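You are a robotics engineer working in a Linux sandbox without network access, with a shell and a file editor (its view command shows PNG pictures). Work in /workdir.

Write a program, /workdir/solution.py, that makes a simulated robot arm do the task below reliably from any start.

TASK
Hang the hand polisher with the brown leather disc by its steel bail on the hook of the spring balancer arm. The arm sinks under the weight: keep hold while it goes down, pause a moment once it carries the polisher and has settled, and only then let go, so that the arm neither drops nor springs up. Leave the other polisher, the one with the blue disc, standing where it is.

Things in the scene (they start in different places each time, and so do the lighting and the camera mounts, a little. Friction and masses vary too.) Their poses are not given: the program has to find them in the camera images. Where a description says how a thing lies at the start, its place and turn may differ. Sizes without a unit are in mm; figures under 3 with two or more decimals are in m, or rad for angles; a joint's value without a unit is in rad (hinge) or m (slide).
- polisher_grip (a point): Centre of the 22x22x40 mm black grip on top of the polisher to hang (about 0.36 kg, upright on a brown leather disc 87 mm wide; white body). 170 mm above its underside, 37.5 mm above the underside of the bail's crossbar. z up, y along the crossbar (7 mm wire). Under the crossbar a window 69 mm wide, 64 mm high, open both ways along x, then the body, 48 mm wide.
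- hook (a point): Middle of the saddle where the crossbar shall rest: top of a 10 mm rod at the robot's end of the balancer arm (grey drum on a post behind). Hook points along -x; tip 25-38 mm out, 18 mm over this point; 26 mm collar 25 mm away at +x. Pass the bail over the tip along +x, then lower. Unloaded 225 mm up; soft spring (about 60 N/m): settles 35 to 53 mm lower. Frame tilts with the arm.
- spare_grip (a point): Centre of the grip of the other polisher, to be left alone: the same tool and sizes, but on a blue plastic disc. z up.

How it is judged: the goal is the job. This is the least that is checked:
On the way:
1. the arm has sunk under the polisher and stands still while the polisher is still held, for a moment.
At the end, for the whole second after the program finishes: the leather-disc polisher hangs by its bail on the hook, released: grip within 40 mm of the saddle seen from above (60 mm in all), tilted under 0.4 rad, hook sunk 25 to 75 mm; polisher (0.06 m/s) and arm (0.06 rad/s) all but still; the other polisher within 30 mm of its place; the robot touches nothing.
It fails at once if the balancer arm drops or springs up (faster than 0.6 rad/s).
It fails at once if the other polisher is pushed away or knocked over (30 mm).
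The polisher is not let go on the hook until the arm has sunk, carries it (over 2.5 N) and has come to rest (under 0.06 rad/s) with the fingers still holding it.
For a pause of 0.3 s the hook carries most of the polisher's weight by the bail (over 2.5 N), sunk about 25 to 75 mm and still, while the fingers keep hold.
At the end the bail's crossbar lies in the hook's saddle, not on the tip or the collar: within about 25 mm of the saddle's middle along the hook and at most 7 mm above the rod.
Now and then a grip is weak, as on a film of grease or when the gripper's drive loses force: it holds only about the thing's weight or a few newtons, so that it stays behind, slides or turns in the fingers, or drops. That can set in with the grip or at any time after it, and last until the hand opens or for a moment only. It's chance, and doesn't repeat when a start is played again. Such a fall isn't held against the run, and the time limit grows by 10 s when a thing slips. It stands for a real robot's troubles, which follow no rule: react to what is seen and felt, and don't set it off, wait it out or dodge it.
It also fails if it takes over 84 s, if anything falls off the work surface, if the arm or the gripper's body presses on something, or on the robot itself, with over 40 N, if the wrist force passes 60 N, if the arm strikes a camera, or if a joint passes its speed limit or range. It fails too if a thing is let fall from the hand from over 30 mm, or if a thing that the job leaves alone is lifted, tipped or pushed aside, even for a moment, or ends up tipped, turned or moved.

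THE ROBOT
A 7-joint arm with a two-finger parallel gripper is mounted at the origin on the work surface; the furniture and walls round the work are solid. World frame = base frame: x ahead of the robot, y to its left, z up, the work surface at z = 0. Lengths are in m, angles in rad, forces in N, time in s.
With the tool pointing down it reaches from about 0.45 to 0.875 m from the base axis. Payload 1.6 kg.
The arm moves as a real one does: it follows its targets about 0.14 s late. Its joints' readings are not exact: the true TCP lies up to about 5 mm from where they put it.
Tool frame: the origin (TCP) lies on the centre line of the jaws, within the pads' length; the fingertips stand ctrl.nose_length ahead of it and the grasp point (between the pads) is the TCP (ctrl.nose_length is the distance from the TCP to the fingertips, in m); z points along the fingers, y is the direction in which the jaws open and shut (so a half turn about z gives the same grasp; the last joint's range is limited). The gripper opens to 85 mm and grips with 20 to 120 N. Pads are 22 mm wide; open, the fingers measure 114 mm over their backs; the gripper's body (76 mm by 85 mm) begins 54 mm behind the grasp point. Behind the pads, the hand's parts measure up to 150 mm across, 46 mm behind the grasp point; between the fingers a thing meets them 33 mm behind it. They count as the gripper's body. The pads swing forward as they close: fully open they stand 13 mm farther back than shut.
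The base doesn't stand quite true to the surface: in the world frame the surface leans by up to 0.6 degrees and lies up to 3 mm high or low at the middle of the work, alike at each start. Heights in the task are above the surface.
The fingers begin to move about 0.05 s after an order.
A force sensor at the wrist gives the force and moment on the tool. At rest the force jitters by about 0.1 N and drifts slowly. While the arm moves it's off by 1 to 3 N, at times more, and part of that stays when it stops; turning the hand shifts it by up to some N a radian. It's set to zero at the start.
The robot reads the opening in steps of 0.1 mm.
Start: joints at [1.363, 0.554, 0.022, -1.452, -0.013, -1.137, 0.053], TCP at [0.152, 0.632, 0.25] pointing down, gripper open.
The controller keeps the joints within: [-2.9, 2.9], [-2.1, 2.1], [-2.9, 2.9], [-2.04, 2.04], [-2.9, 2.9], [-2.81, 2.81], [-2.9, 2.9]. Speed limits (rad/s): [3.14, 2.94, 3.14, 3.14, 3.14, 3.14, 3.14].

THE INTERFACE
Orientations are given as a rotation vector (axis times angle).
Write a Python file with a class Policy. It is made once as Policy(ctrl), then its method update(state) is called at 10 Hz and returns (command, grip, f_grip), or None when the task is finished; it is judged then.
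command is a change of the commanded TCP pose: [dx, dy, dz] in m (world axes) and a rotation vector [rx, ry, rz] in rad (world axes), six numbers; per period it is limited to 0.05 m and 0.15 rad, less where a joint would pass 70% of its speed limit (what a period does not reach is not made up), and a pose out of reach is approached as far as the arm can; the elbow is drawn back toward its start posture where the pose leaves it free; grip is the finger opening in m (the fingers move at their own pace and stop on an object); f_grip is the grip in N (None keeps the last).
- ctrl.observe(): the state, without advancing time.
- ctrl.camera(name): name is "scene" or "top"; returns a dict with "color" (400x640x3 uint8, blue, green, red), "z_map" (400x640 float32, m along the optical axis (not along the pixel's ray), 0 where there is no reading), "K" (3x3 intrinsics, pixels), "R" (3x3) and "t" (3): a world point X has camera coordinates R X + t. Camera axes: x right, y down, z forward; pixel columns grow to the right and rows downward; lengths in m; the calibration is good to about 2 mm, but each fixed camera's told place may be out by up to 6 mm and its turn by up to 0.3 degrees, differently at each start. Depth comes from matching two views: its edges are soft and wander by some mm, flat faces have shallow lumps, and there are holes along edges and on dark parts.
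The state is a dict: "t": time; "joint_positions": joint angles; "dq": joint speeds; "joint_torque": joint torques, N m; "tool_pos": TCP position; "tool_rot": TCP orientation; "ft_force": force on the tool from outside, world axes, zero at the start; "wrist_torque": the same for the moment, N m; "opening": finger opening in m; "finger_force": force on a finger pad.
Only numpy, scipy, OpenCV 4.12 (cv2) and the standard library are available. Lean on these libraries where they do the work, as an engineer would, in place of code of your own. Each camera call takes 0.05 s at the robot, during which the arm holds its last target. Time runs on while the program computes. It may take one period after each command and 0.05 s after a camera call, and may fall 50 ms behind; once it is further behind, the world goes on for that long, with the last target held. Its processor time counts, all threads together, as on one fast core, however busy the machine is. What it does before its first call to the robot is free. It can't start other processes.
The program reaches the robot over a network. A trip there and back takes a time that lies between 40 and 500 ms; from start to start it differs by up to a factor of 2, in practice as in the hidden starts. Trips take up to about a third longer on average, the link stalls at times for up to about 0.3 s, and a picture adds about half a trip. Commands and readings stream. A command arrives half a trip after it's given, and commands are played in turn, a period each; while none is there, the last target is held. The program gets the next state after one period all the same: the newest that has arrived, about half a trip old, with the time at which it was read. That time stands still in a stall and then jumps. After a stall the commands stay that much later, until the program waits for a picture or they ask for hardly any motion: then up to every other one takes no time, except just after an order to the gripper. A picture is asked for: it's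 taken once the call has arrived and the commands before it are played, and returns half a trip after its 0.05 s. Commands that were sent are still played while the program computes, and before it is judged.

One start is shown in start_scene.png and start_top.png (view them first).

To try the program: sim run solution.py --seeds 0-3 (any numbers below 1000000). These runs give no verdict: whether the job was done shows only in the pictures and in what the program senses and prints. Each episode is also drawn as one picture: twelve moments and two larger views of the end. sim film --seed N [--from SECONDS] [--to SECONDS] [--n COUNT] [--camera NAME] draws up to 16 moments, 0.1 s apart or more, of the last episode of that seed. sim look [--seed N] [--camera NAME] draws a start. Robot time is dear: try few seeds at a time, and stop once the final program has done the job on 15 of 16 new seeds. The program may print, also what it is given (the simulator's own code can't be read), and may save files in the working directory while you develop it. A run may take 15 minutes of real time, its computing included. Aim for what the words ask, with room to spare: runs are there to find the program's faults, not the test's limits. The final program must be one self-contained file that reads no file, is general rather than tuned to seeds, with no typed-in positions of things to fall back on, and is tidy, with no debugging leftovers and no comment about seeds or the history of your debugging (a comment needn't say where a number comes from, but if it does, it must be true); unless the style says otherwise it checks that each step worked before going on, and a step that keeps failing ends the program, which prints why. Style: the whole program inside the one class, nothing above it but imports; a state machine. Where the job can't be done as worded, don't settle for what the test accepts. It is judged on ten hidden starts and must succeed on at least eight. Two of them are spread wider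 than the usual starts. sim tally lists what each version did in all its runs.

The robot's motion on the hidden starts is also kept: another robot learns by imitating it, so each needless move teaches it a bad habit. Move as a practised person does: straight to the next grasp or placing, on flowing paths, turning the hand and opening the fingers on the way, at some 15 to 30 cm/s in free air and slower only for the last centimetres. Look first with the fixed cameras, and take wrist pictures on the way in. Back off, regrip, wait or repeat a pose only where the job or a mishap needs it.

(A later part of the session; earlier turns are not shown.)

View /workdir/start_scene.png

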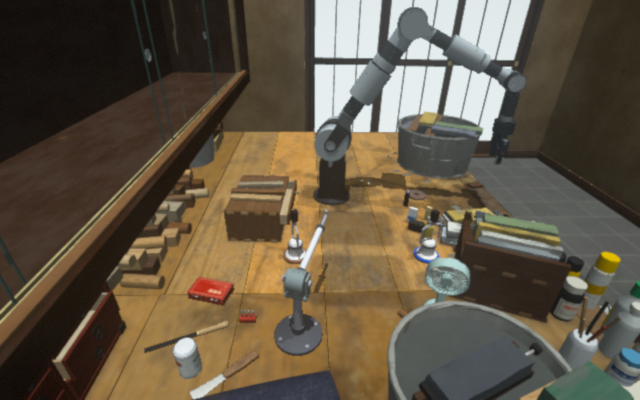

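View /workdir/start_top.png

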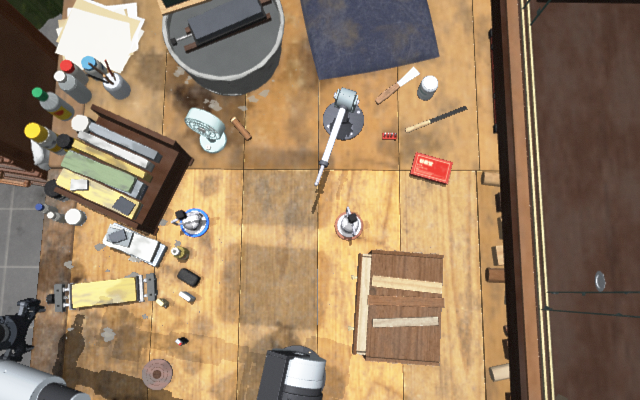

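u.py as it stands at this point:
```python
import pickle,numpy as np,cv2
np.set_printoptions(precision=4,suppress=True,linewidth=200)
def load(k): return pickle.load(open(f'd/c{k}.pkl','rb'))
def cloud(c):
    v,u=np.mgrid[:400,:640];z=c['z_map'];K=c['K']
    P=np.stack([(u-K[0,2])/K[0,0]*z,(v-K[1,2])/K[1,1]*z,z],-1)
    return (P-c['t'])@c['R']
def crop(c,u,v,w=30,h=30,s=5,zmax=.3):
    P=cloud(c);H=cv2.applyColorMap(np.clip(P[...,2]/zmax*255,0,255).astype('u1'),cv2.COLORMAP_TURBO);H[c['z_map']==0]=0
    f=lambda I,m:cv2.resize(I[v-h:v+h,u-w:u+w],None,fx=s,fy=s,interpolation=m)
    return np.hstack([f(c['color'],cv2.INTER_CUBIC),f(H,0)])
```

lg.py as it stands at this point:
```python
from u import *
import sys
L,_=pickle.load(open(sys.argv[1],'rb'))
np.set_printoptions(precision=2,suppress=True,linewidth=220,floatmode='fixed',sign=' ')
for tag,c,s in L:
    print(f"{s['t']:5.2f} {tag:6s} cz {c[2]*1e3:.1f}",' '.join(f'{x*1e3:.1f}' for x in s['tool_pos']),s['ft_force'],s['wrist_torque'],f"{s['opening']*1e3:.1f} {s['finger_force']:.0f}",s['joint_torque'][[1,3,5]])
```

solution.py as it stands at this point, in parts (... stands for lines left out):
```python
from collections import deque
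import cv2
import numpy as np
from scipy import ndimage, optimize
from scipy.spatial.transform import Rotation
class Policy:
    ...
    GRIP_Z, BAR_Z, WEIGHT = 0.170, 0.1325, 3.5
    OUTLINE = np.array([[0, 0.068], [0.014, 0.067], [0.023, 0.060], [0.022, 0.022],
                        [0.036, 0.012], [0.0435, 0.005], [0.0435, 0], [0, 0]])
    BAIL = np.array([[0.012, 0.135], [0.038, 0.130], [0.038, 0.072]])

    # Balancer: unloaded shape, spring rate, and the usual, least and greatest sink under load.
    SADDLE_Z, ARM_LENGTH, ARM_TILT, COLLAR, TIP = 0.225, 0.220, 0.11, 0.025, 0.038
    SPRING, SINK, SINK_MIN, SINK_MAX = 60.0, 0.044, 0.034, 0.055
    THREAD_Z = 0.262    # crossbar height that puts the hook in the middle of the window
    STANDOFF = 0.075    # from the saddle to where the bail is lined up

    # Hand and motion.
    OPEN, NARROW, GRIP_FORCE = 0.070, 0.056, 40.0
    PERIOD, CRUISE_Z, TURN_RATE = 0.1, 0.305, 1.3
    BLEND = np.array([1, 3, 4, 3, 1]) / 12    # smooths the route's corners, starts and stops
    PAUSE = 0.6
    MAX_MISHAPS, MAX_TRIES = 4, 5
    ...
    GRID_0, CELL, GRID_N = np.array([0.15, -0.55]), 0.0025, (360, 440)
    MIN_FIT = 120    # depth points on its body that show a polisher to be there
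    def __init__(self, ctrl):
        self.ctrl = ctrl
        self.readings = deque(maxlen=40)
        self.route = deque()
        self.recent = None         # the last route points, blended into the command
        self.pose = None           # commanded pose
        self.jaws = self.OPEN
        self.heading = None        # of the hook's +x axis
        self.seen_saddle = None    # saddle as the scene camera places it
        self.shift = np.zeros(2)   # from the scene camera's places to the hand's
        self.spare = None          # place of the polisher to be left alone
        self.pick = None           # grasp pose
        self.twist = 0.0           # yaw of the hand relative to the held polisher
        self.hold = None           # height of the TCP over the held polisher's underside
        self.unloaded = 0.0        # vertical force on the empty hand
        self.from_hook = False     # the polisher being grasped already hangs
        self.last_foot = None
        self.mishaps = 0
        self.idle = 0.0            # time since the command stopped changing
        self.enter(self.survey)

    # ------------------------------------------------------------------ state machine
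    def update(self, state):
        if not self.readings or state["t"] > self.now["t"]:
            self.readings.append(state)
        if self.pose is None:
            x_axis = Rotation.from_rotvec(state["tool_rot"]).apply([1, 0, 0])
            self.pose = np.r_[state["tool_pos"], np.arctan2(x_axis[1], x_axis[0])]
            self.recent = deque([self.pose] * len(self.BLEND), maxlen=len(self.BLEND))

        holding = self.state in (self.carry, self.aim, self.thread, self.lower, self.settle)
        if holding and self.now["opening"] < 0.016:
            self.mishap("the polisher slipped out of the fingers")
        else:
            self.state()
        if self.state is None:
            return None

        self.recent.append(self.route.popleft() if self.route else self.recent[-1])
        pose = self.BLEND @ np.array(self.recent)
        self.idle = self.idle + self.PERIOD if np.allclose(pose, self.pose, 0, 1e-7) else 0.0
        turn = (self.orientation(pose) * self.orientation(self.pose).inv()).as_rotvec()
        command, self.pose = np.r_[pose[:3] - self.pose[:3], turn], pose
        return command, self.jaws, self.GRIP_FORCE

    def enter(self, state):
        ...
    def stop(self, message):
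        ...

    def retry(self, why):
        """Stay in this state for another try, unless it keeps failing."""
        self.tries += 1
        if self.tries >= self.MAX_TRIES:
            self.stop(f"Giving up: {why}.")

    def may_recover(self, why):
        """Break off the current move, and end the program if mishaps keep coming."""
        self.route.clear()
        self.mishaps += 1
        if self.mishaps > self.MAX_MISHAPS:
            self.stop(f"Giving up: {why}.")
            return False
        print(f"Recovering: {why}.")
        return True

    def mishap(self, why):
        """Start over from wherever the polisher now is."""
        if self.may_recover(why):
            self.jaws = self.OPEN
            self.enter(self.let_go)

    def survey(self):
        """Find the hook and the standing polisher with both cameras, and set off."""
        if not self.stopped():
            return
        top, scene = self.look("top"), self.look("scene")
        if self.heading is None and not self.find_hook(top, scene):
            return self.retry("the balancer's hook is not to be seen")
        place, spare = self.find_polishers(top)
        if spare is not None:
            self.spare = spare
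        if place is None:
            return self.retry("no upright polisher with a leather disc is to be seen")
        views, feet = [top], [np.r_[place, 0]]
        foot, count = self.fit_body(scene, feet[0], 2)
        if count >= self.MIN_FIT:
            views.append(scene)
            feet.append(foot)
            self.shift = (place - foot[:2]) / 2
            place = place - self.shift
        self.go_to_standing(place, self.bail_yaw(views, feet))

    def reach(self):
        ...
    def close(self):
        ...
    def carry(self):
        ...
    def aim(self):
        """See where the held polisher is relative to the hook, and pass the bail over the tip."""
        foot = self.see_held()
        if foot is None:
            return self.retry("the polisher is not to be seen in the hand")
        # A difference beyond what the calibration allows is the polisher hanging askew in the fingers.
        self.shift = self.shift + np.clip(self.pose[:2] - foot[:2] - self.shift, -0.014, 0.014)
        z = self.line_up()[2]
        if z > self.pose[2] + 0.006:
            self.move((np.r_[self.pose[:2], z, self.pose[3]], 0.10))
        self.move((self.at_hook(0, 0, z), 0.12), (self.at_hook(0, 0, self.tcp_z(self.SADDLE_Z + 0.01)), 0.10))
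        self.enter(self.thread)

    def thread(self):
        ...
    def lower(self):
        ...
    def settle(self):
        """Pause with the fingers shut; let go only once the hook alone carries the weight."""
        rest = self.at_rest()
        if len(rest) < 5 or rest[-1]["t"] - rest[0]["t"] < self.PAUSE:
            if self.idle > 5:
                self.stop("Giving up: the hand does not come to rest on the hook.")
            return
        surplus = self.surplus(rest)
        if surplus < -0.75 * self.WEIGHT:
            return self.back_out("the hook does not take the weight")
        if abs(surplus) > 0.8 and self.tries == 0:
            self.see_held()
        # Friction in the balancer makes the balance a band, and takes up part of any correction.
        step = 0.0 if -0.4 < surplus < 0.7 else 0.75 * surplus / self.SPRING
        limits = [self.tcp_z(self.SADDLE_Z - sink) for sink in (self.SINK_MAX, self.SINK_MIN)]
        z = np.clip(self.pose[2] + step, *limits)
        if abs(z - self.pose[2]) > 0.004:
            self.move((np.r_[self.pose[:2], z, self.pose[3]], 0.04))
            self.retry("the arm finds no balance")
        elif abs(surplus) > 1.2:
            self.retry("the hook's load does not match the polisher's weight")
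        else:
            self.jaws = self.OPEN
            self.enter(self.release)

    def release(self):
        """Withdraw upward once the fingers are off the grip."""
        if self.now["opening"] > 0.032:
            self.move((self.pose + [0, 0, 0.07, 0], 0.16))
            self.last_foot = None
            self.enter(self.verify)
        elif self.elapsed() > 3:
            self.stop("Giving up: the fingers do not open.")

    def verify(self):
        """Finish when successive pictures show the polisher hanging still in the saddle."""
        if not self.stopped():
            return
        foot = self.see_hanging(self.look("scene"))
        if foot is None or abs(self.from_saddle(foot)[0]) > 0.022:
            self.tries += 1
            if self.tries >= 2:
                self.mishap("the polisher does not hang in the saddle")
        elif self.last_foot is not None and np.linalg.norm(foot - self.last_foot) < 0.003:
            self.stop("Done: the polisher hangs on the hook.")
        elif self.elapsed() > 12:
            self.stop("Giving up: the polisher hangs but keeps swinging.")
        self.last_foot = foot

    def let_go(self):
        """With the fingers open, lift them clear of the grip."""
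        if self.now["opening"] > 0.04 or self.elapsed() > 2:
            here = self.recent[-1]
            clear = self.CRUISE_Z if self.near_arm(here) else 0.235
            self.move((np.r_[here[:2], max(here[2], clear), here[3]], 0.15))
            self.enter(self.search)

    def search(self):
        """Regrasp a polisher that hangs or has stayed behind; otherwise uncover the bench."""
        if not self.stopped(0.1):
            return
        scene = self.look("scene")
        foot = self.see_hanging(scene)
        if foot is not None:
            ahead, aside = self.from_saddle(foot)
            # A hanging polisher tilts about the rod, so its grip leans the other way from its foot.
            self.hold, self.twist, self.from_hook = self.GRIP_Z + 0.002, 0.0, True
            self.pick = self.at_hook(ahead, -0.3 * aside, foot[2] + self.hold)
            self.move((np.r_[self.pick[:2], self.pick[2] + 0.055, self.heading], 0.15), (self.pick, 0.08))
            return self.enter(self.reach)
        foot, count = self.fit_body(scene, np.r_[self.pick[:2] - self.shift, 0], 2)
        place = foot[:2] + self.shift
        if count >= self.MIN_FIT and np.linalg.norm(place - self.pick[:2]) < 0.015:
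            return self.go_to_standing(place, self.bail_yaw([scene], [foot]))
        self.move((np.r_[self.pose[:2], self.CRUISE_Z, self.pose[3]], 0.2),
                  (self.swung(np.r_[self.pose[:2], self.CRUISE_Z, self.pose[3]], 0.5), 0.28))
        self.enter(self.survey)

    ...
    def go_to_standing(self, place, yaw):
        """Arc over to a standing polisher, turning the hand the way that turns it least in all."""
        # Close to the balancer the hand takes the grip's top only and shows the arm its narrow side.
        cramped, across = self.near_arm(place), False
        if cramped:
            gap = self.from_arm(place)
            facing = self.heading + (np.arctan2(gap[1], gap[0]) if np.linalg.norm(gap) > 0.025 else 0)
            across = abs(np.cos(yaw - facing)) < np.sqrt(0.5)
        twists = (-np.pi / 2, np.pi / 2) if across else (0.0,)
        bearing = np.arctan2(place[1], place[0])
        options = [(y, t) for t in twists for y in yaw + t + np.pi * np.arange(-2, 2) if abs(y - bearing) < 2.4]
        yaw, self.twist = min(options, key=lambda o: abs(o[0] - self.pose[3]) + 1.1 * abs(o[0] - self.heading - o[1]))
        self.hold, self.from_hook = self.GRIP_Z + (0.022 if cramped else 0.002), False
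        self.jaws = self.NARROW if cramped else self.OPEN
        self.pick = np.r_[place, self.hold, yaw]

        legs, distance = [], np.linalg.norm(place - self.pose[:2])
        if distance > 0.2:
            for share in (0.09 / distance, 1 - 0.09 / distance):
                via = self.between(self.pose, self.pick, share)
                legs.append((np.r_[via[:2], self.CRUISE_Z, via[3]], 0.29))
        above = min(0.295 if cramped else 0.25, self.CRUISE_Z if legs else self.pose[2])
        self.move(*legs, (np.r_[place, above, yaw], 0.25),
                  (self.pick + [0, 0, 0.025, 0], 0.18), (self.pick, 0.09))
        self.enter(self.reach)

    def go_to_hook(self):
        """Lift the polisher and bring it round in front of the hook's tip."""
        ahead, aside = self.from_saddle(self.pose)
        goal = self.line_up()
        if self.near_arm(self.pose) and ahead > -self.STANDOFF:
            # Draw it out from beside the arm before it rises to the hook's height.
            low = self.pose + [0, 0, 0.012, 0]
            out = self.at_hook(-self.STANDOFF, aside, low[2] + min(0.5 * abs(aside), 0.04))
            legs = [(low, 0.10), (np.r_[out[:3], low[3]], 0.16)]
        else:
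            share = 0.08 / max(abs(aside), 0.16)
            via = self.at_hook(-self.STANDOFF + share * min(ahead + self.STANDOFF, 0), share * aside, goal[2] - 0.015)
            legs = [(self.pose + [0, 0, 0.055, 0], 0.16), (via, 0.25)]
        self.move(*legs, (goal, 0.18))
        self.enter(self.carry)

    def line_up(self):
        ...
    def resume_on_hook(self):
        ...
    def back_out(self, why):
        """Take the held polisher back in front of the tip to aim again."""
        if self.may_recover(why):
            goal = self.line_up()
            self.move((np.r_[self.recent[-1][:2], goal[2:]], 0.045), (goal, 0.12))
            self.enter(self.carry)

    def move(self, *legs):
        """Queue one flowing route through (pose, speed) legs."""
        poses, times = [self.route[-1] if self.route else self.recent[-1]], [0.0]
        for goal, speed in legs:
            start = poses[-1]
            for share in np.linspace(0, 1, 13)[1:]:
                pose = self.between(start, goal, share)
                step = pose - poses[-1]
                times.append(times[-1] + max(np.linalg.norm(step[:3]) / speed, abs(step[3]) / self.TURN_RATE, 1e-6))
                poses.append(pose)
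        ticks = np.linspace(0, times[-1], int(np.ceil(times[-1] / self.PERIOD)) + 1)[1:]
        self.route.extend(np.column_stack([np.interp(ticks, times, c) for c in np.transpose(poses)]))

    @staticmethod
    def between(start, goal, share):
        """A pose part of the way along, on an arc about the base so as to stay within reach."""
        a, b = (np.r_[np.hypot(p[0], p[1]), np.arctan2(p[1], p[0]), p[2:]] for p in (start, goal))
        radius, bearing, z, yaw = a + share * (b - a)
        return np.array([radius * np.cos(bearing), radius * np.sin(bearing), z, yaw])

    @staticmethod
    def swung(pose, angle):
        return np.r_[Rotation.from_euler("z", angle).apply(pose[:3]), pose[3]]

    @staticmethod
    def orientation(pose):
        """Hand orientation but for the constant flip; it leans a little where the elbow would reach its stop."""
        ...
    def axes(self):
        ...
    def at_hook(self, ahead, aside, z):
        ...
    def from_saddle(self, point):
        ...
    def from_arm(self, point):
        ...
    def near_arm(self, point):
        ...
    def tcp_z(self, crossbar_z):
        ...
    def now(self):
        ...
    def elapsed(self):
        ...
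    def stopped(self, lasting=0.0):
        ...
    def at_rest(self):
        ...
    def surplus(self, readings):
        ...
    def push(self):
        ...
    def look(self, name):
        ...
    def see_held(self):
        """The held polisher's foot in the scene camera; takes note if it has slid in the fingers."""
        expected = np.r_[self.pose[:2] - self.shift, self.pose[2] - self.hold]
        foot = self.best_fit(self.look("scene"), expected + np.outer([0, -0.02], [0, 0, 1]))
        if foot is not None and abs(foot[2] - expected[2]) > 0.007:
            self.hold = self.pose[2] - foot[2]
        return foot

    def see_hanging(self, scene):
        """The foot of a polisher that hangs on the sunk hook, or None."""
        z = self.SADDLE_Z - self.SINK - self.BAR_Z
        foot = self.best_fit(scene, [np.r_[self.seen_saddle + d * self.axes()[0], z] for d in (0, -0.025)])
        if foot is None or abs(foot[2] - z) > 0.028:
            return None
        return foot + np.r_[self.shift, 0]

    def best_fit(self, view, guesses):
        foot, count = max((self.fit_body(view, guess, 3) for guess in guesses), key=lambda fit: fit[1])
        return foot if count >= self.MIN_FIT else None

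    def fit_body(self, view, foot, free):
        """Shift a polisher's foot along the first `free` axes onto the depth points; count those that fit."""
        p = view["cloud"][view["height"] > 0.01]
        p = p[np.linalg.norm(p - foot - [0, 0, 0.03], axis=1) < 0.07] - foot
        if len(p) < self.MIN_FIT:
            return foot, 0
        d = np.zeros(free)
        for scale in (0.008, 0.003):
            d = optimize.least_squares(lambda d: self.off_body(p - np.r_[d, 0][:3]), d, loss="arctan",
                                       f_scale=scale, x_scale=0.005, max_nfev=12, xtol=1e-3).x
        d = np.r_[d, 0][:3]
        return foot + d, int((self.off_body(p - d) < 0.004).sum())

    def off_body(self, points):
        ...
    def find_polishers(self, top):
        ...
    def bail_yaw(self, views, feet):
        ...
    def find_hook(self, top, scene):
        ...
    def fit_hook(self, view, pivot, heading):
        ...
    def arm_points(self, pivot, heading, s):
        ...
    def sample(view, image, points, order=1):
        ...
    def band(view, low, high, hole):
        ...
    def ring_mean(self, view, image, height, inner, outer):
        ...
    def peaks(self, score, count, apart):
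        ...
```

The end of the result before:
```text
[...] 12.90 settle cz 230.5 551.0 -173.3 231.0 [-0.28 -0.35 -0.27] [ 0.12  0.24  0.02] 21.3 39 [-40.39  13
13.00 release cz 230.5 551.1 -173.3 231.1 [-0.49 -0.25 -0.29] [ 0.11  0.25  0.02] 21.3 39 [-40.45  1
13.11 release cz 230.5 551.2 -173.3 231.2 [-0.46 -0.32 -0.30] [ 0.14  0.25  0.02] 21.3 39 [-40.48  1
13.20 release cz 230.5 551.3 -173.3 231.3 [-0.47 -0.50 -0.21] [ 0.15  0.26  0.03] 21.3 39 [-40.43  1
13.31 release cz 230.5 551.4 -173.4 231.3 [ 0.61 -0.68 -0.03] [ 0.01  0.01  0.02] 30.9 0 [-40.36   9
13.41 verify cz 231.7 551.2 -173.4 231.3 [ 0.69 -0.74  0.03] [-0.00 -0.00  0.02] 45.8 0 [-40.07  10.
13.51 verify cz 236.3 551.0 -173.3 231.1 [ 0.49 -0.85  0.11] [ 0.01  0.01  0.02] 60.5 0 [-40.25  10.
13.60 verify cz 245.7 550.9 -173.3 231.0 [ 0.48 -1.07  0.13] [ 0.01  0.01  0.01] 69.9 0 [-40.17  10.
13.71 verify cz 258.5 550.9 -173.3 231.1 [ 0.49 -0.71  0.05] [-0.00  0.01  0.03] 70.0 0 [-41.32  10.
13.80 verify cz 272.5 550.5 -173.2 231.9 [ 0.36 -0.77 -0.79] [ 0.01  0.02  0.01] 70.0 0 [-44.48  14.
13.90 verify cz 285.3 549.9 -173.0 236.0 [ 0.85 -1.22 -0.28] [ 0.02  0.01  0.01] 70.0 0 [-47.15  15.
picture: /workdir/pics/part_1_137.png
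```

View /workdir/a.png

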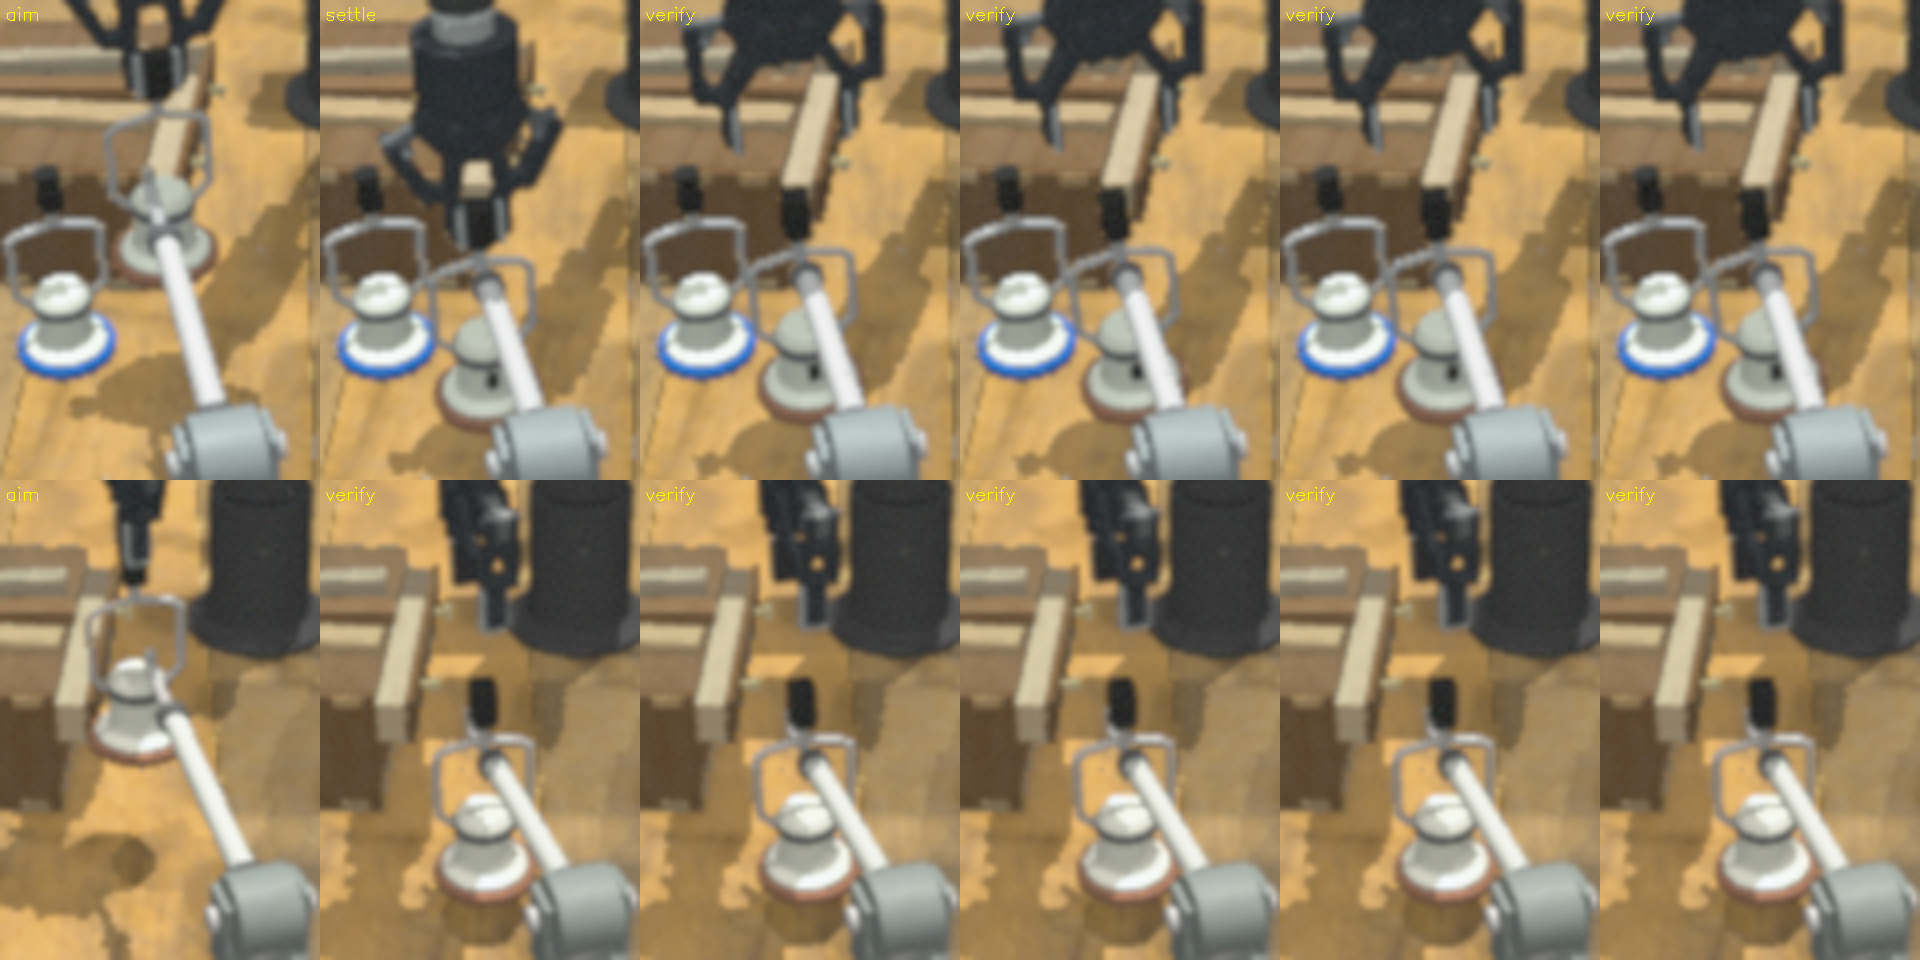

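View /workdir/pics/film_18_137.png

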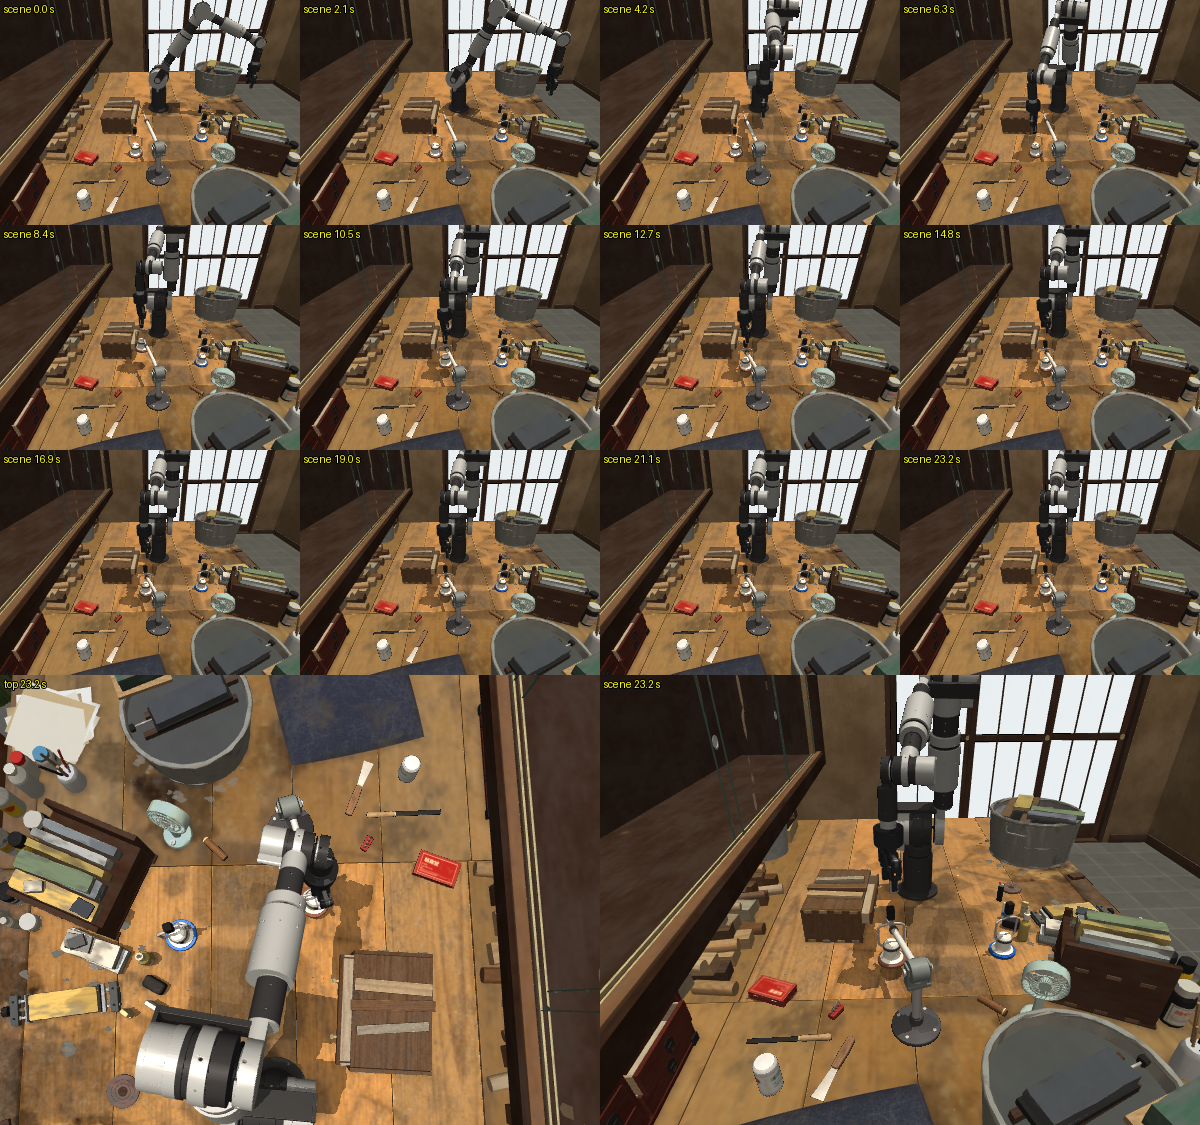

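```bash
cd /workdir; python3 - <<'E'
s=open('solution.py').read()
def rep(a,b,n=1):
    global s
    assert s.count(a)==n,(a,s.count(a)); s=s.replace(a,b)
def between(a,b,new):
    global s
    i=s.index(a);j=s.index(b,i);s=s[:i]+new+s[j:]
between("        if self.near_arm(self.pose) and ahead > -self.STANDOFF:","        self.move(*legs, (goal, 0.18))",'''        lifted = self.pose + [0, 0, 0.055, 0]
        if ahead < -self.STANDOFF:
            share = 0.08 / max(abs(aside), 0.16)
            via = self.at_hook(share * (ahead + self.STANDOFF) - self.STANDOFF, share * aside, goal[2] - 0.015)
            legs = [(lifted, 0.16), (via, 0.25)]
        elif abs(aside) > 0.03:    # from beside the arm: keep wide of it until past the tip
            lifted[:2] = self.at_hook(ahead, np.copysign(max(abs(aside), 0.08), aside), 0)[:2]
            via = self.at_hook(-self.STANDOFF, np.copysign(0.08, aside), goal[2] - 0.015)
            legs = [(lifted, 0.16), (via, 0.25)]
        else:    # from under the hook: draw it out before it rises
            low = self.pose + [0, 0, 0.012, 0]
            legs = [(low, 0.10), (np.r_[goal[:2], low[2:]], 0.12)]
''')
rep("60.0, 0.044, 0.034, 0.055","60.0, 0.042, 0.034, 0.055")
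rep('''            return self.retry("the polisher is not to be seen in the hand")
''','''            return self.doubt("the polisher is not to be seen in the hand")
''')
rep('''    def may_recover(self, why):''','''    def doubt(self, why):
        """Look once more before calling it a mishap."""
        self.tries += 1
        if self.tries >= 2:
            self.mishap(why)

    def may_recover(self, why):''')
rep("abs(surplus) > 0.8 and self.tries == 0:","abs(surplus) > 1.0:    # more than the spring's spread: has it slid in the fingers?")
rep('''            if self.idle > 5:
                self.stop("Giving up: the hand does not come to rest on the hook.")
''','''            if self.idle > 2.5:    # the arm has fallen short of its commands: go on from where it is
                self.stand_at(np.r_[self.now["tool_pos"], self.pose[3]])
                self.retry("the hand does not come to rest on the hook")
''')
between('''            self.pose = np.r_[state["tool_pos"], np.arctan2''','''
        holding =''','''            self.stand_at(np.r_[state["tool_pos"], np.arctan2(x_axis[1], x_axis[0])])
''')
rep('''    def move(self, *legs):''','''    def stand_at(self, pose):
        self.pose, self.idle = pose, 0.0
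        self.recent = deque([pose] * len(self.BLEND), maxlen=len(self.BLEND))

    def move(self, *legs):''')
rep("        self.last_foot = None\n        self.mishaps","        self.sightings = []        # of the released polisher\n        self.mishaps")
rep("            self.last_foot = None\n","            self.sightings = []\n")
between('''        if not self.stopped():
            return
        foot = self.see_hanging''',"    def let_go",'''        # Every other gap is longer, so that the pictures cannot keep step with a swing.
        if not self.stopped(0.3 if len(self.sightings) % 2 else 0.0):
            return
        foot, self.idle = self.see_hanging(self.look("scene")), 0.0
        if foot is None or abs(self.from_saddle(foot)[0]) > 0.025:
            return self.doubt("the polisher does not hang in the saddle")
        self.sightings.append(foot)
        if len(self.sightings) >= 3 and np.ptp(self.sightings[-3:], axis=0).max() < 0.005:
            self.stop("Done: the polisher hangs on the hook.")
        elif self.elapsed() > 15:
            self.stop("Giving up: the polisher hangs but keeps swinging.")

''')
open('solution.py','w').write(s)
E
inj(){ cat > f.txt <<E
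    def fault(self,r):
        if self.state.__name__=='$1' and 'n' not in self.ev: self.ev['n']=-$2
        if 'n' in self.ev:
            self.ev['n']+=1
            if 0<self.ev['n']<=$4: return r[0],0.027,r[2]
        return r
E
python3 mk.py f.txt; echo "== $1 $2"; sim run dev.py --seeds $3 | cut -c1-420 | grep -v '   fit'; }
inj carry 0 114 6; inj carry 10 100-101 3; inj thread 5 102 3
```

```text
== carry 0
seed 114: ran (23.45 s, 0.07 s of it while the program computed)
  peaks (forces smoothed over 0.04 s; joint_speed as a share of its limit): {'wrist_N': 14.03, 'joint_speed': 0.4}
  printed:
    Recovering: the polisher slipped out of the fingers.
      hang t8.2 None
      held [ 0.4884 -0.046   0.1306] pose [ 0.4794 -0.0529  0.3215 -0.3856] shift [0. 0.] hold 0.1920
      surplus -0.04 zero -0.44 sink 0.0420
      hang t20.6 (array([ 0.0025, -0.0002]), 'sink 0.0475')
      hang t21.2 (array([ 0.0023, -0.0012]), 'sink 0.0470')
      hang t21.7 (array([ 0.0024, -0.0026]), 'sink 0.0465')
    Done: the polisher hangs on the hook.
       close@5.4 carry@6.0 let_go@7.0 search@7.6 survey@8.2 reach@9.8 close@12.8 carry@13.4 aim@15.4 thread@15.5 lower@16.8 settle@18.4 release@19.2 verify@19.7 end@21.7
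      pick [ 0.5264 -0.1683  0.192   0.4014] hook [ 0.5489 -0.0811] -0.38562832712693057 l/r15156.pkl
seed 114 drawn, picture: /workdir/pics/film_19_114.png
1 run
== carry 10
seed 100: ran (28.51 s, 0.15 s of it while the program computed)
  peaks (forces smoothed over 0.04 s; joint_speed as a share of its limit): {'wrist_N': 4.72, 'joint_speed': 0.46}
  printed:
    Recovering: the polisher slipped out of the fingers.
      hang t10.2 None
      held [ 0.4331 -0.0118  0.1309] pose [ 0.4236 -0.0165  0.3015 -0.129 ] shift [-0.0037 -0.0052] hold 0.1720
      surplus -0.57 zero 0.10 sink 0.0420
      surplus -0.17 zero 0.10 sink 0.0492
      hang t25.2 (array([-0.0011, -0.0016]), 'sink 0.0511')
      hang t26.0 (array([ 0.001 , -0.0047]), 'sink 0.0512')
      hang t26.6 (array([-0.001 , -0.0015]), 'sink 0.0506')
    Done: the polisher hangs on the hook.
       close@6.4 carry@7.1 let_go@8.9 search@9.6 survey@10.2 reach@11.9 close@15.5 carry@16.2 aim@18.3 thread@18.4 lower@19.8 settle@21.4 release@23.8 verify@24.3 end@26.6
      pick [ 0.4803 -0.2554  0.172   0.5585] hook [ 0.5017 -0.0209] -0.1290107303971503 l/r85342.pkl
seed 101: ran (22.12 s, 0.14 s of it while the program computed)
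  peaks (forces smoothed over 0.04 s; joint_speed as a share of its limit): {'wrist_N': 4.27, 'joint_speed': 0.33}
  printed:
    Recovering: the polisher slipped out of the fingers.
      hang t7.6 None
      held [0.4357 0.0039 0.1287] pose [ 0.4336  0.002   0.3015 -0.2115] shift [-0.001   0.0009] hold 0.1720
      surplus 0.45 zero -0.16 sink 0.0420
      hang t19.3 (array([-0.0013, -0.0008]), 'sink 0.0415')
      hang t19.9 (array([-0.0015, -0.0024]), 'sink 0.0423')
      hang t20.4 (array([-0.0009, -0.0057]), 'sink 0.0422')
    Done: the polisher hangs on the hook.
       close@3.8 carry@4.5 let_go@6.3 search@7.0 survey@7.6 reach@9.3 close@11.8 carry@12.4 aim@14.1 thread@14.2 lower@15.5 settle@17.1 release@18.0 verify@18.4 end@20.4
      pick [ 0.4718  0.1287  0.172  -0.3142] hook [ 0.5079 -0.0146] -0.21152089757685852 l/r97626.pkl
seed 100 drawn, picture: /workdir/pics/film_21_100.png
seed 101 drawn, picture: /workdir/pics/film_21_101.png
2 run
== thread 5
seed 102: ran (27.42 s, 0.08 s of it while the program computed)
  peaks (forces smoothed over 0.04 s; joint_speed as a share of its limit): {'wrist_N': 19.77, 'joint_speed': 0.13}
  printed:
      held [ 0.4587 -0.0207  0.1268] pose [ 0.4616 -0.0213  0.3015 -0.401 ] shift [0.0028 0.0032] hold 0.1720
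    Recovering: the polisher slipped out of the fingers.
      hang t9.9 (array([-0.0398, -0.0051]), 'sink 0.0452')
    Recovering: the fingers closed on nothing.
      hang t14.5 (array([-0.0445, -0.0023]), 'sink 0.0428')
    Recovering: the fingers closed on nothing.
      hang t18.8 (array([-0.0301, -0.0004]), 'sink 0.0573')
    Recovering: the fingers closed on nothing.
      hang t23.3 (array([-0.0398, -0.0106]), 'sink 0.0436')
    Giving up: the fingers closed on nothing.
       close@3.7 carry@4.4 aim@6.5 thread@6.6 lower@8.1 let_go@8.4 search@9.1 reach@9.9 close@11.7 let_go@12.8 search@13.4 reach@14.5 close@16.3 let_go@17.1 search@17.7 reach@18.8 close@20.7 let_go@21.5 search@22.1 reach@23.3 close@25.0 end@25.8
      pick [ 0.4955 -0.0359  0.2209 -0.401 ] hook [ 0.5279 -0.0537] -0.40095805942518575 l/r61074.pkl
seed 102 drawn, picture: /workdir/pics/film_22_102.png
1 run
```

```bash
cd /workdir; python3 - <<'E'
from u import *
L,P=pickle.load(open('l/r61074.pkl','rb'));row=[]
for st,n,im,c in P[2:]:
    q=im['K']@(im['R']@np.r_[.5,-.04,.18]+im['t']);u,v=(q[:2]/q[2]).astype(int)
    row.append(cv2.resize(im['color'][v-65:v+55,u-35:u+35],None,fx=5,fy=5,interpolation=cv2.INTER_CUBIC))
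cv2.imwrite('a.png',np.hstack(row))
E
sim film --seed 102 --from 7.5 --to 13.5 --n 16 --camera top;python3 lg.py l/r61074.pkl | cut -c1-100 | awk '$1>7.5 && $1<13'
```

View /workdir/a.png

View /workdir/pics/film_22_102.png

```text
picture: /workdir/pics/part_2_102.png
 7.53 thread cz 301.5 461.8 -20.9 301.9 [ 0.48  0.51 -3.30] [-0.00 -0.01  0.00] 21.2 40 [-30.80  11.
 7.63 thread cz 301.5 462.4 -21.1 301.6 [ 0.68  0.74 -3.15] [ 0.01 -0.00  0.00] 21.2 40 [-24.91  15.
 7.72 thread cz 301.5 464.1 -22.0 301.8 [-0.25  0.20 -4.15] [ 0.01  0.09 -0.00] 21.2 40 [-12.63  17.
 7.84 thread cz 300.8 471.6 -25.2 302.8 [ 0.47  0.59 -3.49] [ 0.01  0.05 -0.00] 21.2 40 [-13.32  16.
 7.93 thread cz 297.8 479.5 -28.9 302.5 [ 0.15  0.80 -3.73] [ 0.00 -0.00  0.01] 21.2 40 [-19.57  15.
 8.03 thread cz 291.8 489.3 -33.5 302.1 [ 0.16 -0.00 -0.76] [ 0.01  0.01 -0.01] 26.3 0 [-23.35  14.3
 8.14 lower  cz 284.0 500.1 -38.5 302.1 [ 0.27 -0.36  0.08] [ 0.01 -0.00  0.00] 27.0 0 [-23.93  14.2
 8.23 lower  cz 276.5 508.8 -42.8 301.9 [ 0.76  0.25 -0.04] [ 0.02  0.00 -0.00] 27.0 0 [-24.79  13.9
 8.34 lower  cz 270.6 518.5 -47.5 301.0 [ 0.56  0.26  0.31] [-0.02 -0.02  0.00] 19.9 0 [-27.16  12.9
 8.44 let_go cz 266.2 524.8 -50.8 298.1 [ 0.31  0.46  0.37] [-0.02 -0.00  0.01] 5.0 0 [-29.30  12.31
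 8.52 let_go cz 263.3 528.0 -52.3 294.3 [-0.78  0.68 -1.08] [-0.01  0.03  0.00] 0.0 0 [-29.89  10.86
 8.63 let_go cz 261.9 531.2 -53.4 286.9 [ 0.52  0.15  0.55] [ 0.01 -0.02  0.01] 0.0 0 [-29.05   9.50
 8.74 let_go cz 261.5 531.1 -53.6 278.8 [ 0.67 -0.09  0.22] [ 0.01  0.02  0.01] 0.0 0 [-28.72  10.85
 8.84 let_go cz 261.5 531.0 -53.6 272.6 [ 0.48  0.23 -0.24] [ 0.01  0.00  0.01] 7.2 0 [-29.09  10.87
 8.93 let_go cz 261.5 531.0 -53.6 268.2 [ 0.05 -0.04  0.69] [ 0.00  0.01 -0.00] 20.8 0 [-29.39  10.6
 9.04 let_go cz 261.5 531.0 -53.7 264.7 [ 0.33  0.13  0.11] [ 0.00  0.01 -0.01] 37.0 0 [-29.49  10.6
 9.12 search cz 262.7 531.0 -53.8 263.1 [ 0.57  0.01  0.10] [ 0.01  0.01 -0.01] 48.2 0 [-32.41  10.5
 9.23 search cz 267.5 531.0 -53.9 261.5 [ 0.22 -0.12 -0.14] [ 0.01  0.01 -0.00] 65.3 0 [-39.12  10.4
 9.34 search cz 277.2 531.0 -53.9 261.2 [ 0.53  0.49  0.33] [ 0.03  0.00  0.00] 70.0 0 [-37.35  10.3
 9.44 search cz 289.3 531.1 -53.9 261.6 [ 0.42  0.27 -0.25] [ 0.00  0.02  0.01] 70.0 0 [-35.88  10.3
 9.54 search cz 299.0 531.1 -53.9 262.0 [ 0.15  0.06 -0.28] [-0.00  0.00  0.01] 70.0 0 [-36.91  10.5
 9.64 search cz 303.8 531.2 -54.0 263.0 [ 0.65  0.20  0.33] [ 0.02 -0.01 -0.01] 70.0 0 [-40.18  13.1
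 9.70 search cz 305.0 530.3 -53.9 264.5 [ 0.39  0.38 -0.30] [-0.01  0.02  0.01] 70.0 0 [-42.11  15.7
 9.84 search cz 305.0 530.5 -53.9 275.5 [ 0.01  0.39 -0.05] [-0.00 -0.00  0.01] 70.0 0 [-40.49  14.7
 9.93 reach  cz 304.3 531.0 -53.9 286.2 [ 0.36 -0.28 -0.73] [ 0.01  0.00  0.01] 70.0 0 [-33.95  13.7
10.48 reach  cz 301.5 531.1 -54.0 305.2 [ 0.30  0.12  0.02] [ 0.02  0.01  0.01] 70.0 0 [-34.52  13.3
10.58 reach  cz 295.8 531.1 -54.0 305.2 [ 0.47  0.23  0.07] [ 0.00 -0.00  0.00] 70.0 0 [-34.59  13.2
10.69 reach  cz 288.0 531.1 -54.0 305.3 [ 0.34  0.37 -0.09] [ 0.01  0.01  0.01] 70.0 0 [-34.37  13.1
10.78 reach  cz 279.7 531.1 -53.9 305.5 [ 0.54  0.16 -0.16] [ 0.02 -0.00 -0.01] 70.0 0 [-36.31  10.4
10.90 reach  cz 271.7 529.8 -53.1 304.4 [ 0.83  0.02  0.68] [-0.02 -0.01  0.00] 70.0 0 [-37.40   9.4
11.00 reach  cz 264.0 526.0 -51.9 300.9 [ 0.73  0.61  0.48] [ 0.01 -0.01  0.00] 70.0 0 [-38.01   9.0
11.09 reach  cz 256.5 519.8 -49.9 295.7 [ 0.90  0.58  0.47] [-0.01 -0.02 -0.01] 70.0 0 [-36.39   9.1
11.20 reach  cz 249.1 511.1 -45.5 288.3 [ 0.33  1.33  0.11] [-0.00  0.01  0.00] 70.0 0 [-31.31  10.0
11.28 reach  cz 241.6 504.8 -42.3 282.1 [ 0.09  0.84 -0.21] [ 0.01  0.02  0.02] 70.0 0 [-26.67  11.0
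11.39 reach  cz 234.2 498.8 -39.1 273.6 [-0.24  0.67 -0.13] [ 0.01  0.03 -0.00] 70.0 0 [-23.90  11.3
11.47 reach  cz 227.4 496.5 -37.9 267.7 [-0.18  1.14  0.66] [ 0.01  0.04 -0.01] 70.0 0 [-15.92  11.0
11.59 reach  cz 222.4 495.4 -37.2 258.9 [ 0.96  0.92 -0.03] [ 0.00  0.00  0.00] 70.0 0 [-20.12  10.2
11.70 reach  cz 219.9 495.3 -36.3 250.1 [-0.52 -0.10 -0.08] [ 0.02  0.02  0.00] 70.0 0 [-23.89   9.8
11.73 reach  cz 219.3 495.3 -36.2 247.4 [ 0.23  0.42 -0.30] [ 0.00  0.02  0.00] 70.0 0 [-24.33   9.8
11.73 close  cz 219.3 495.3 -36.2 247.4 [ 0.23  0.42 -0.30] [ 0.00  0.02  0.00] 70.0 0 [-24.33   9.8
11.99 close  cz 219.3 495.1 -36.8 229.7 [ 0.71  0.31 -0.42] [ 0.00  0.03  0.00] 70.0 0 [-25.59   9.6
12.10 close  cz 219.3 494.8 -36.9 224.3 [-0.04  0.32 -0.30] [-0.00  0.02 -0.01] 70.0 0 [-31.15  10.5
12.20 close  cz 219.3 495.0 -37.0 222.3 [ 0.64 -0.17  0.01] [ 0.00  0.01  0.01] 70.0 0 [-25.64   9.2
12.30 close  cz 219.3 495.1 -37.0 220.8 [ 0.25  0.51  0.13] [-0.01  0.00 -0.01] 70.0 0 [-26.05   9.5
12.40 close  cz 219.3 495.0 -37.0 220.1 [ 0.07  0.03 -0.10] [ 0.01  0.01  0.01] 59.4 0 [-26.37   9.4
12.48 close  cz 219.3 495.0 -36.9 219.9 [ 0.39  0.29  0.09] [ 0.00 -0.01 -0.01] 47.0 0 [-25.88   9.2
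12.60 close  cz 219.3 495.0 -36.9 219.8 [-0.02  0.13  0.00] [ 0.00  0.01  0.00] 29.2 0 [-26.28   9.3
12.66 close  cz 219.3 495.0 -36.8 219.8 [ 0.07  0.31  0.07] [ 0.01  0.01 -0.01] 20.5 0 [-26.57   9.2
12.80 let_go cz 219.3 493.5 -40.2 219.5 [-1.86 -8.36  0.57] [-1.59  0.37 -0.12] 8.9 47 [-27.18  11.4
12.90 let_go cz 219.3 493.5 -40.2 219.5 [-2.61 -8.39  0.94] [-1.57  0.50 -0.11] 8.9 47 [-27.53  11.2
12.99 let_go cz 219.3 493.5 -40.2 219.5 [-3.25 -8.06  1.01] [-1.58  0.58 -0.11] 8.9 47 [-27.98  11.1
```

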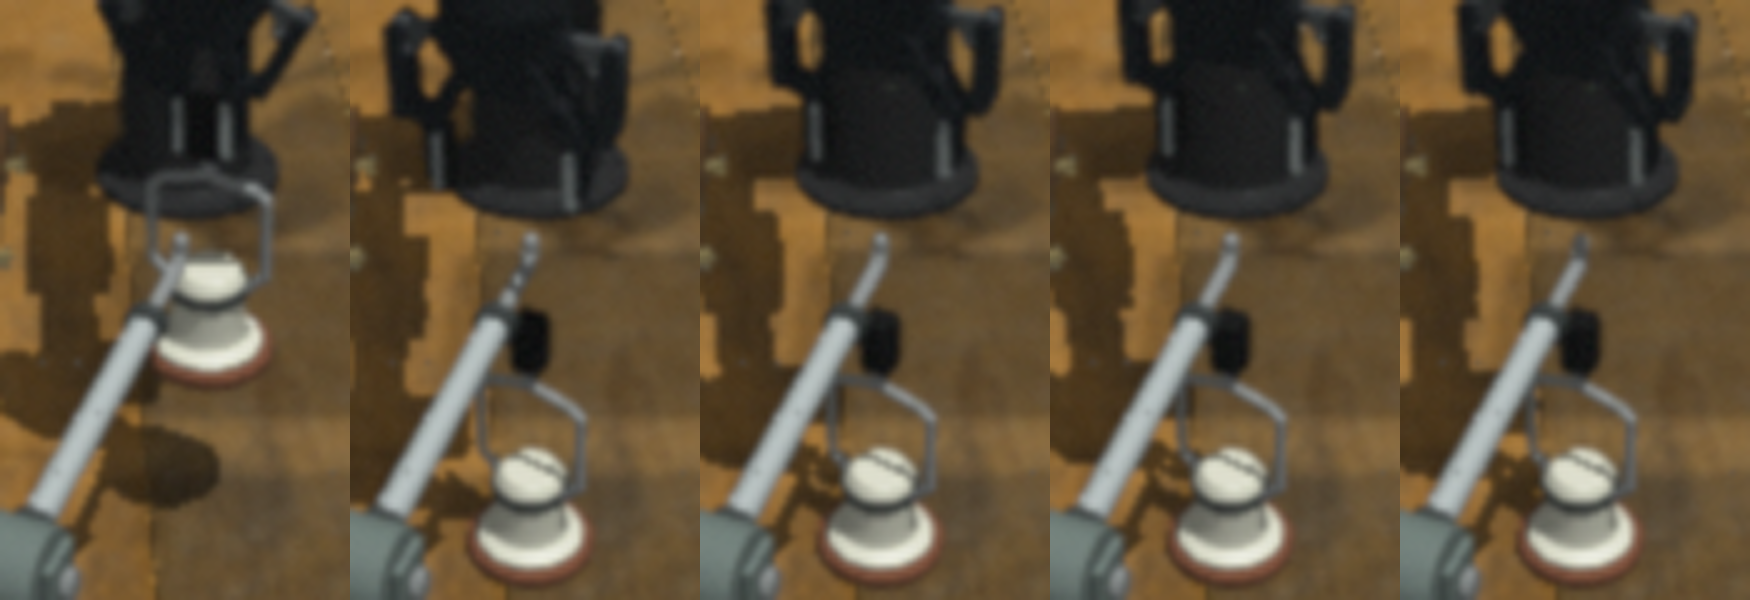

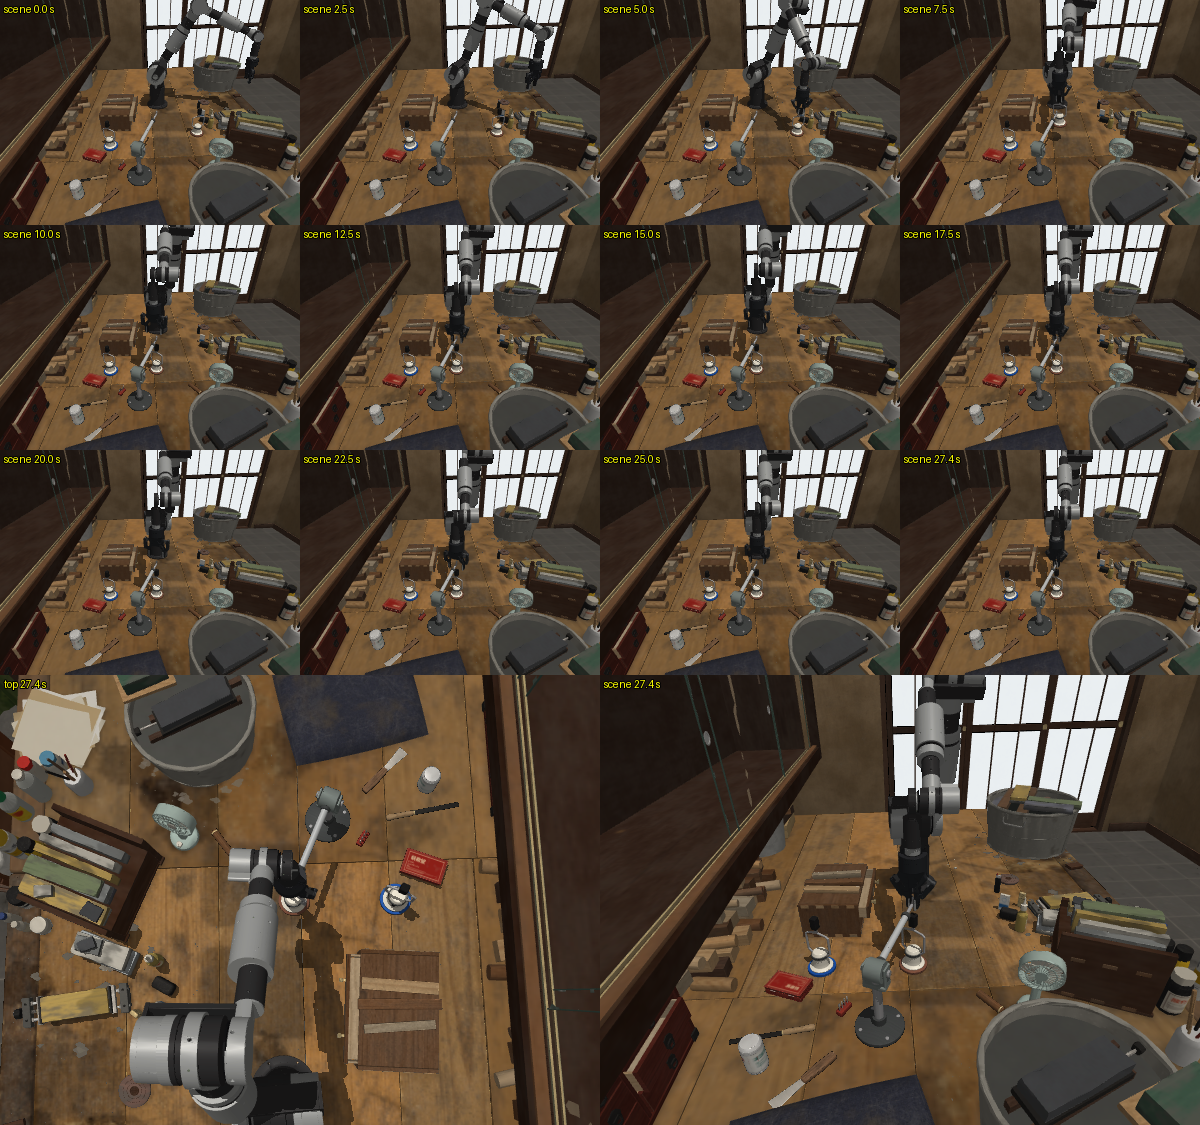

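```bash
cd /workdir; python3 - <<'E'
s=open('solution.py').read()
def rep(a,b,n=1):
    global s
    assert s.count(a)==n,(a,s.count(a)); s=s.replace(a,b)
def between(a,b,new):
    global s
    i=s.index(a);j=s.index(b,i);s=s[:i]+new+s[j:]
rep('''        z = self.SADDLE_Z - self.SINK - self.BAR_Z
''','''        p = scene["cloud"][(scene["height"] > 0.14) & (scene["height"] < 0.25)]
        ahead, aside = self.axes() @ (p[:, :2] - self.seen_saddle).T
        tube = p[(ahead > 0.04) & (ahead < 0.09) & (abs(aside) < 0.015), 2]
        if len(tube) and np.median(tube) > self.SADDLE_Z - 0.02:    # the arm has not sunk
            return None
        z = self.SADDLE_Z - self.SINK - self.BAR_Z
''')
rep("for d in (0, -0.025)])","for d in (0, -0.025)], 3)")
rep("expected + np.outer([0, -0.02], [0, 0, 1]))","expected + np.outer([0, -0.02], [0, 0, 1]), 3)")
between("    def best_fit(","    def fit_body(",'''    def see_dropped(self, scene):
        """The foot of the polisher if it stands where it was grasped or where it was lost, or None."""
        places = [self.pick[:2], *self.lost_at]
        guesses = [np.r_[place - self.shift, 0] for place in places]
        foot = self.best_fit(scene, guesses, 2, 1.5 * self.MIN_FIT)
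        if foot is None or (self.spare is not None and np.linalg.norm(foot[:2] - self.spare) < 0.06):
            return None
        return foot

    def best_fit(self, view, guesses, free, least=MIN_FIT):
        foot, count = max((self.fit_body(view, guess, free) for guess in guesses), key=lambda fit: fit[1])
        return foot if count >= least else None

''')
between("        foot, count = self.fit_body(scene, np.r_[self.pick[:2]","        self.enter(self.survey)\n\n    # ---",'''        foot = self.see_dropped(scene)
        if foot is not None:
            return self.go_to_standing(foot[:2] + self.shift, self.bail_yaw([scene], [foot]))
        raised = np.r_[self.pose[:2], self.CRUISE_Z]
        swung = Rotation.from_euler("z", 0.5).apply(raised)
        self.move((np.r_[raised, self.pose[3]], 0.2), (np.r_[swung, self.pose[3]], 0.28))
''')
between("    @staticmethod\n    def swung","    @staticmethod\n    def orientation","")
rep("Regrasp a polisher that hangs or has stayed behind; otherwise uncover the bench.","Regrasp the polisher on the hook or on the bench; failing that, clear the top camera's view.")
rep('''        if self.may_recover(why):
            self.jaws = self.OPEN
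''','''        if self.may_recover(why):
            self.lost_at = [r["tool_pos"][:2] for r in list(self.readings)[-4:]]
            self.jaws = self.OPEN
''')
rep("        self.sightings = []        # of","        self.lost_at = []          # the hand's last places before a mishap\n        self.sightings = []        # of")
between("        above = min(0.295 if cramped","        self.enter(self.reach)\n\n    def go_to_hook",'''        high = self.CRUISE_Z if legs else self.pose[2]
        if cramped or self.near_arm(self.pose):
            high = max(high, self.CRUISE_Z)
        above = np.r_[place, min(0.295 if cramped else 0.25, high), yaw]
        self.move(*legs, (above, 0.25), (self.pick + [0, 0, 0.03, 0], 0.18), (self.pick, 0.06 if cramped else 0.09))
''')
rep("low = self.pose + [0, 0, 0.012, 0]\n            legs = [(low, 0.10)","low = self.pose + [0, 0, 0.014, 0]\n            legs = [(low, 0.05)")
open('solution.py','w').write(s)
E
cat > t.py <<'E'
from u import *
import glob
from solution import Policy
for f in sorted(glob.glob('l/r*.pkl')):
    L,P=pickle.load(open(f,'rb'))
    class C:
        def camera(s,n):return s.im
    c=C();p=Policy(c);V=[]
    for x in P[:2]: c.im=x[2];V.append(p.look(''))
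    p.find_hook(*V);out=[]
    for st,n,im,ps in P[1:9]:
        if n!='scene':continue
        c.im=im;sc=p.look('');q=sc["cloud"][(sc["height"] > 0.14) & (sc["height"] < 0.25)]
        a,b=p.axes()@(q[:,:2]-p.seen_saddle).T;t=q[(a>.04)&(a<.09)&(abs(b)<.015),2];out.append('%s %.0f/%d'%(st,np.median(t)*1e3,len(t)))
    print(f,out)
E
python3 t.py
```

```text
l/r15156.pkl ['survey 219/61', 'search 219/55', 'survey 218/59', 'aim 218/62', 'verify 184/56', 'verify 186/60', 'verify 185/47']
l/r2282.pkl ['survey 216/62', 'aim 218/60', 'verify 191/44', 'verify 190/52']
l/r24546.pkl ['survey 217/49', 'aim 218/57', 'search 218/56', 'survey 218/57', 'aim 217/54', 'verify 190/43', 'verify 190/41']
l/r28934.pkl ['survey 219/63', 'aim 218/68', 'verify 183/59', 'verify 184/54', 'verify 184/63']
l/r29212.pkl ['survey 218/60', 'aim 219/66', 'verify 184/47', 'verify 184/56']
l/r29234.pkl ['survey 219/75', 'aim 218/69', 'verify 189/58', 'verify 188/60']
l/r3159.pkl ['survey 217/55', 'aim 217/58', 'search 216/60', 'survey 218/44', 'aim 216/56', 'verify 190/56', 'verify 189/46']
l/r36125.pkl ['survey 220/64', 'aim 219/72', 'search 186/63', 'verify 186/57', 'verify 186/58']
l/r37982.pkl ['survey 218/50', 'aim 217/52', 'verify 184/40', 'verify 184/48', 'verify 183/43', 'verify 184/44', 'verify 185/47', 'verify 183/44']
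l/r39210.pkl ['survey 218/63', 'aim 218/81', 'verify 187/46', 'verify 188/53']
l/r5565.pkl ['survey 217/68', 'aim 217/75', 'settle 184/53', 'verify 191/61', 'verify 191/57', 'verify 192/59', 'verify 192/56', 'verify 190/64']
l/r61074.pkl ['survey 217/50', 'aim 217/57', 'search 218/51', 'search 217/52', 'search 216/53', 'search 217/55']
l/r85342.pkl ['survey 217/45', 'search 218/54', 'survey 216/49', 'aim 220/49', 'verify 181/41', 'verify 182/42', 'verify 181/49']
l/r97626.pkl ['survey 220/56', 'search 218/53', 'survey 218/63', 'aim 219/57', 'verify 189/43', 'verify 190/49', 'verify 189/45']
```

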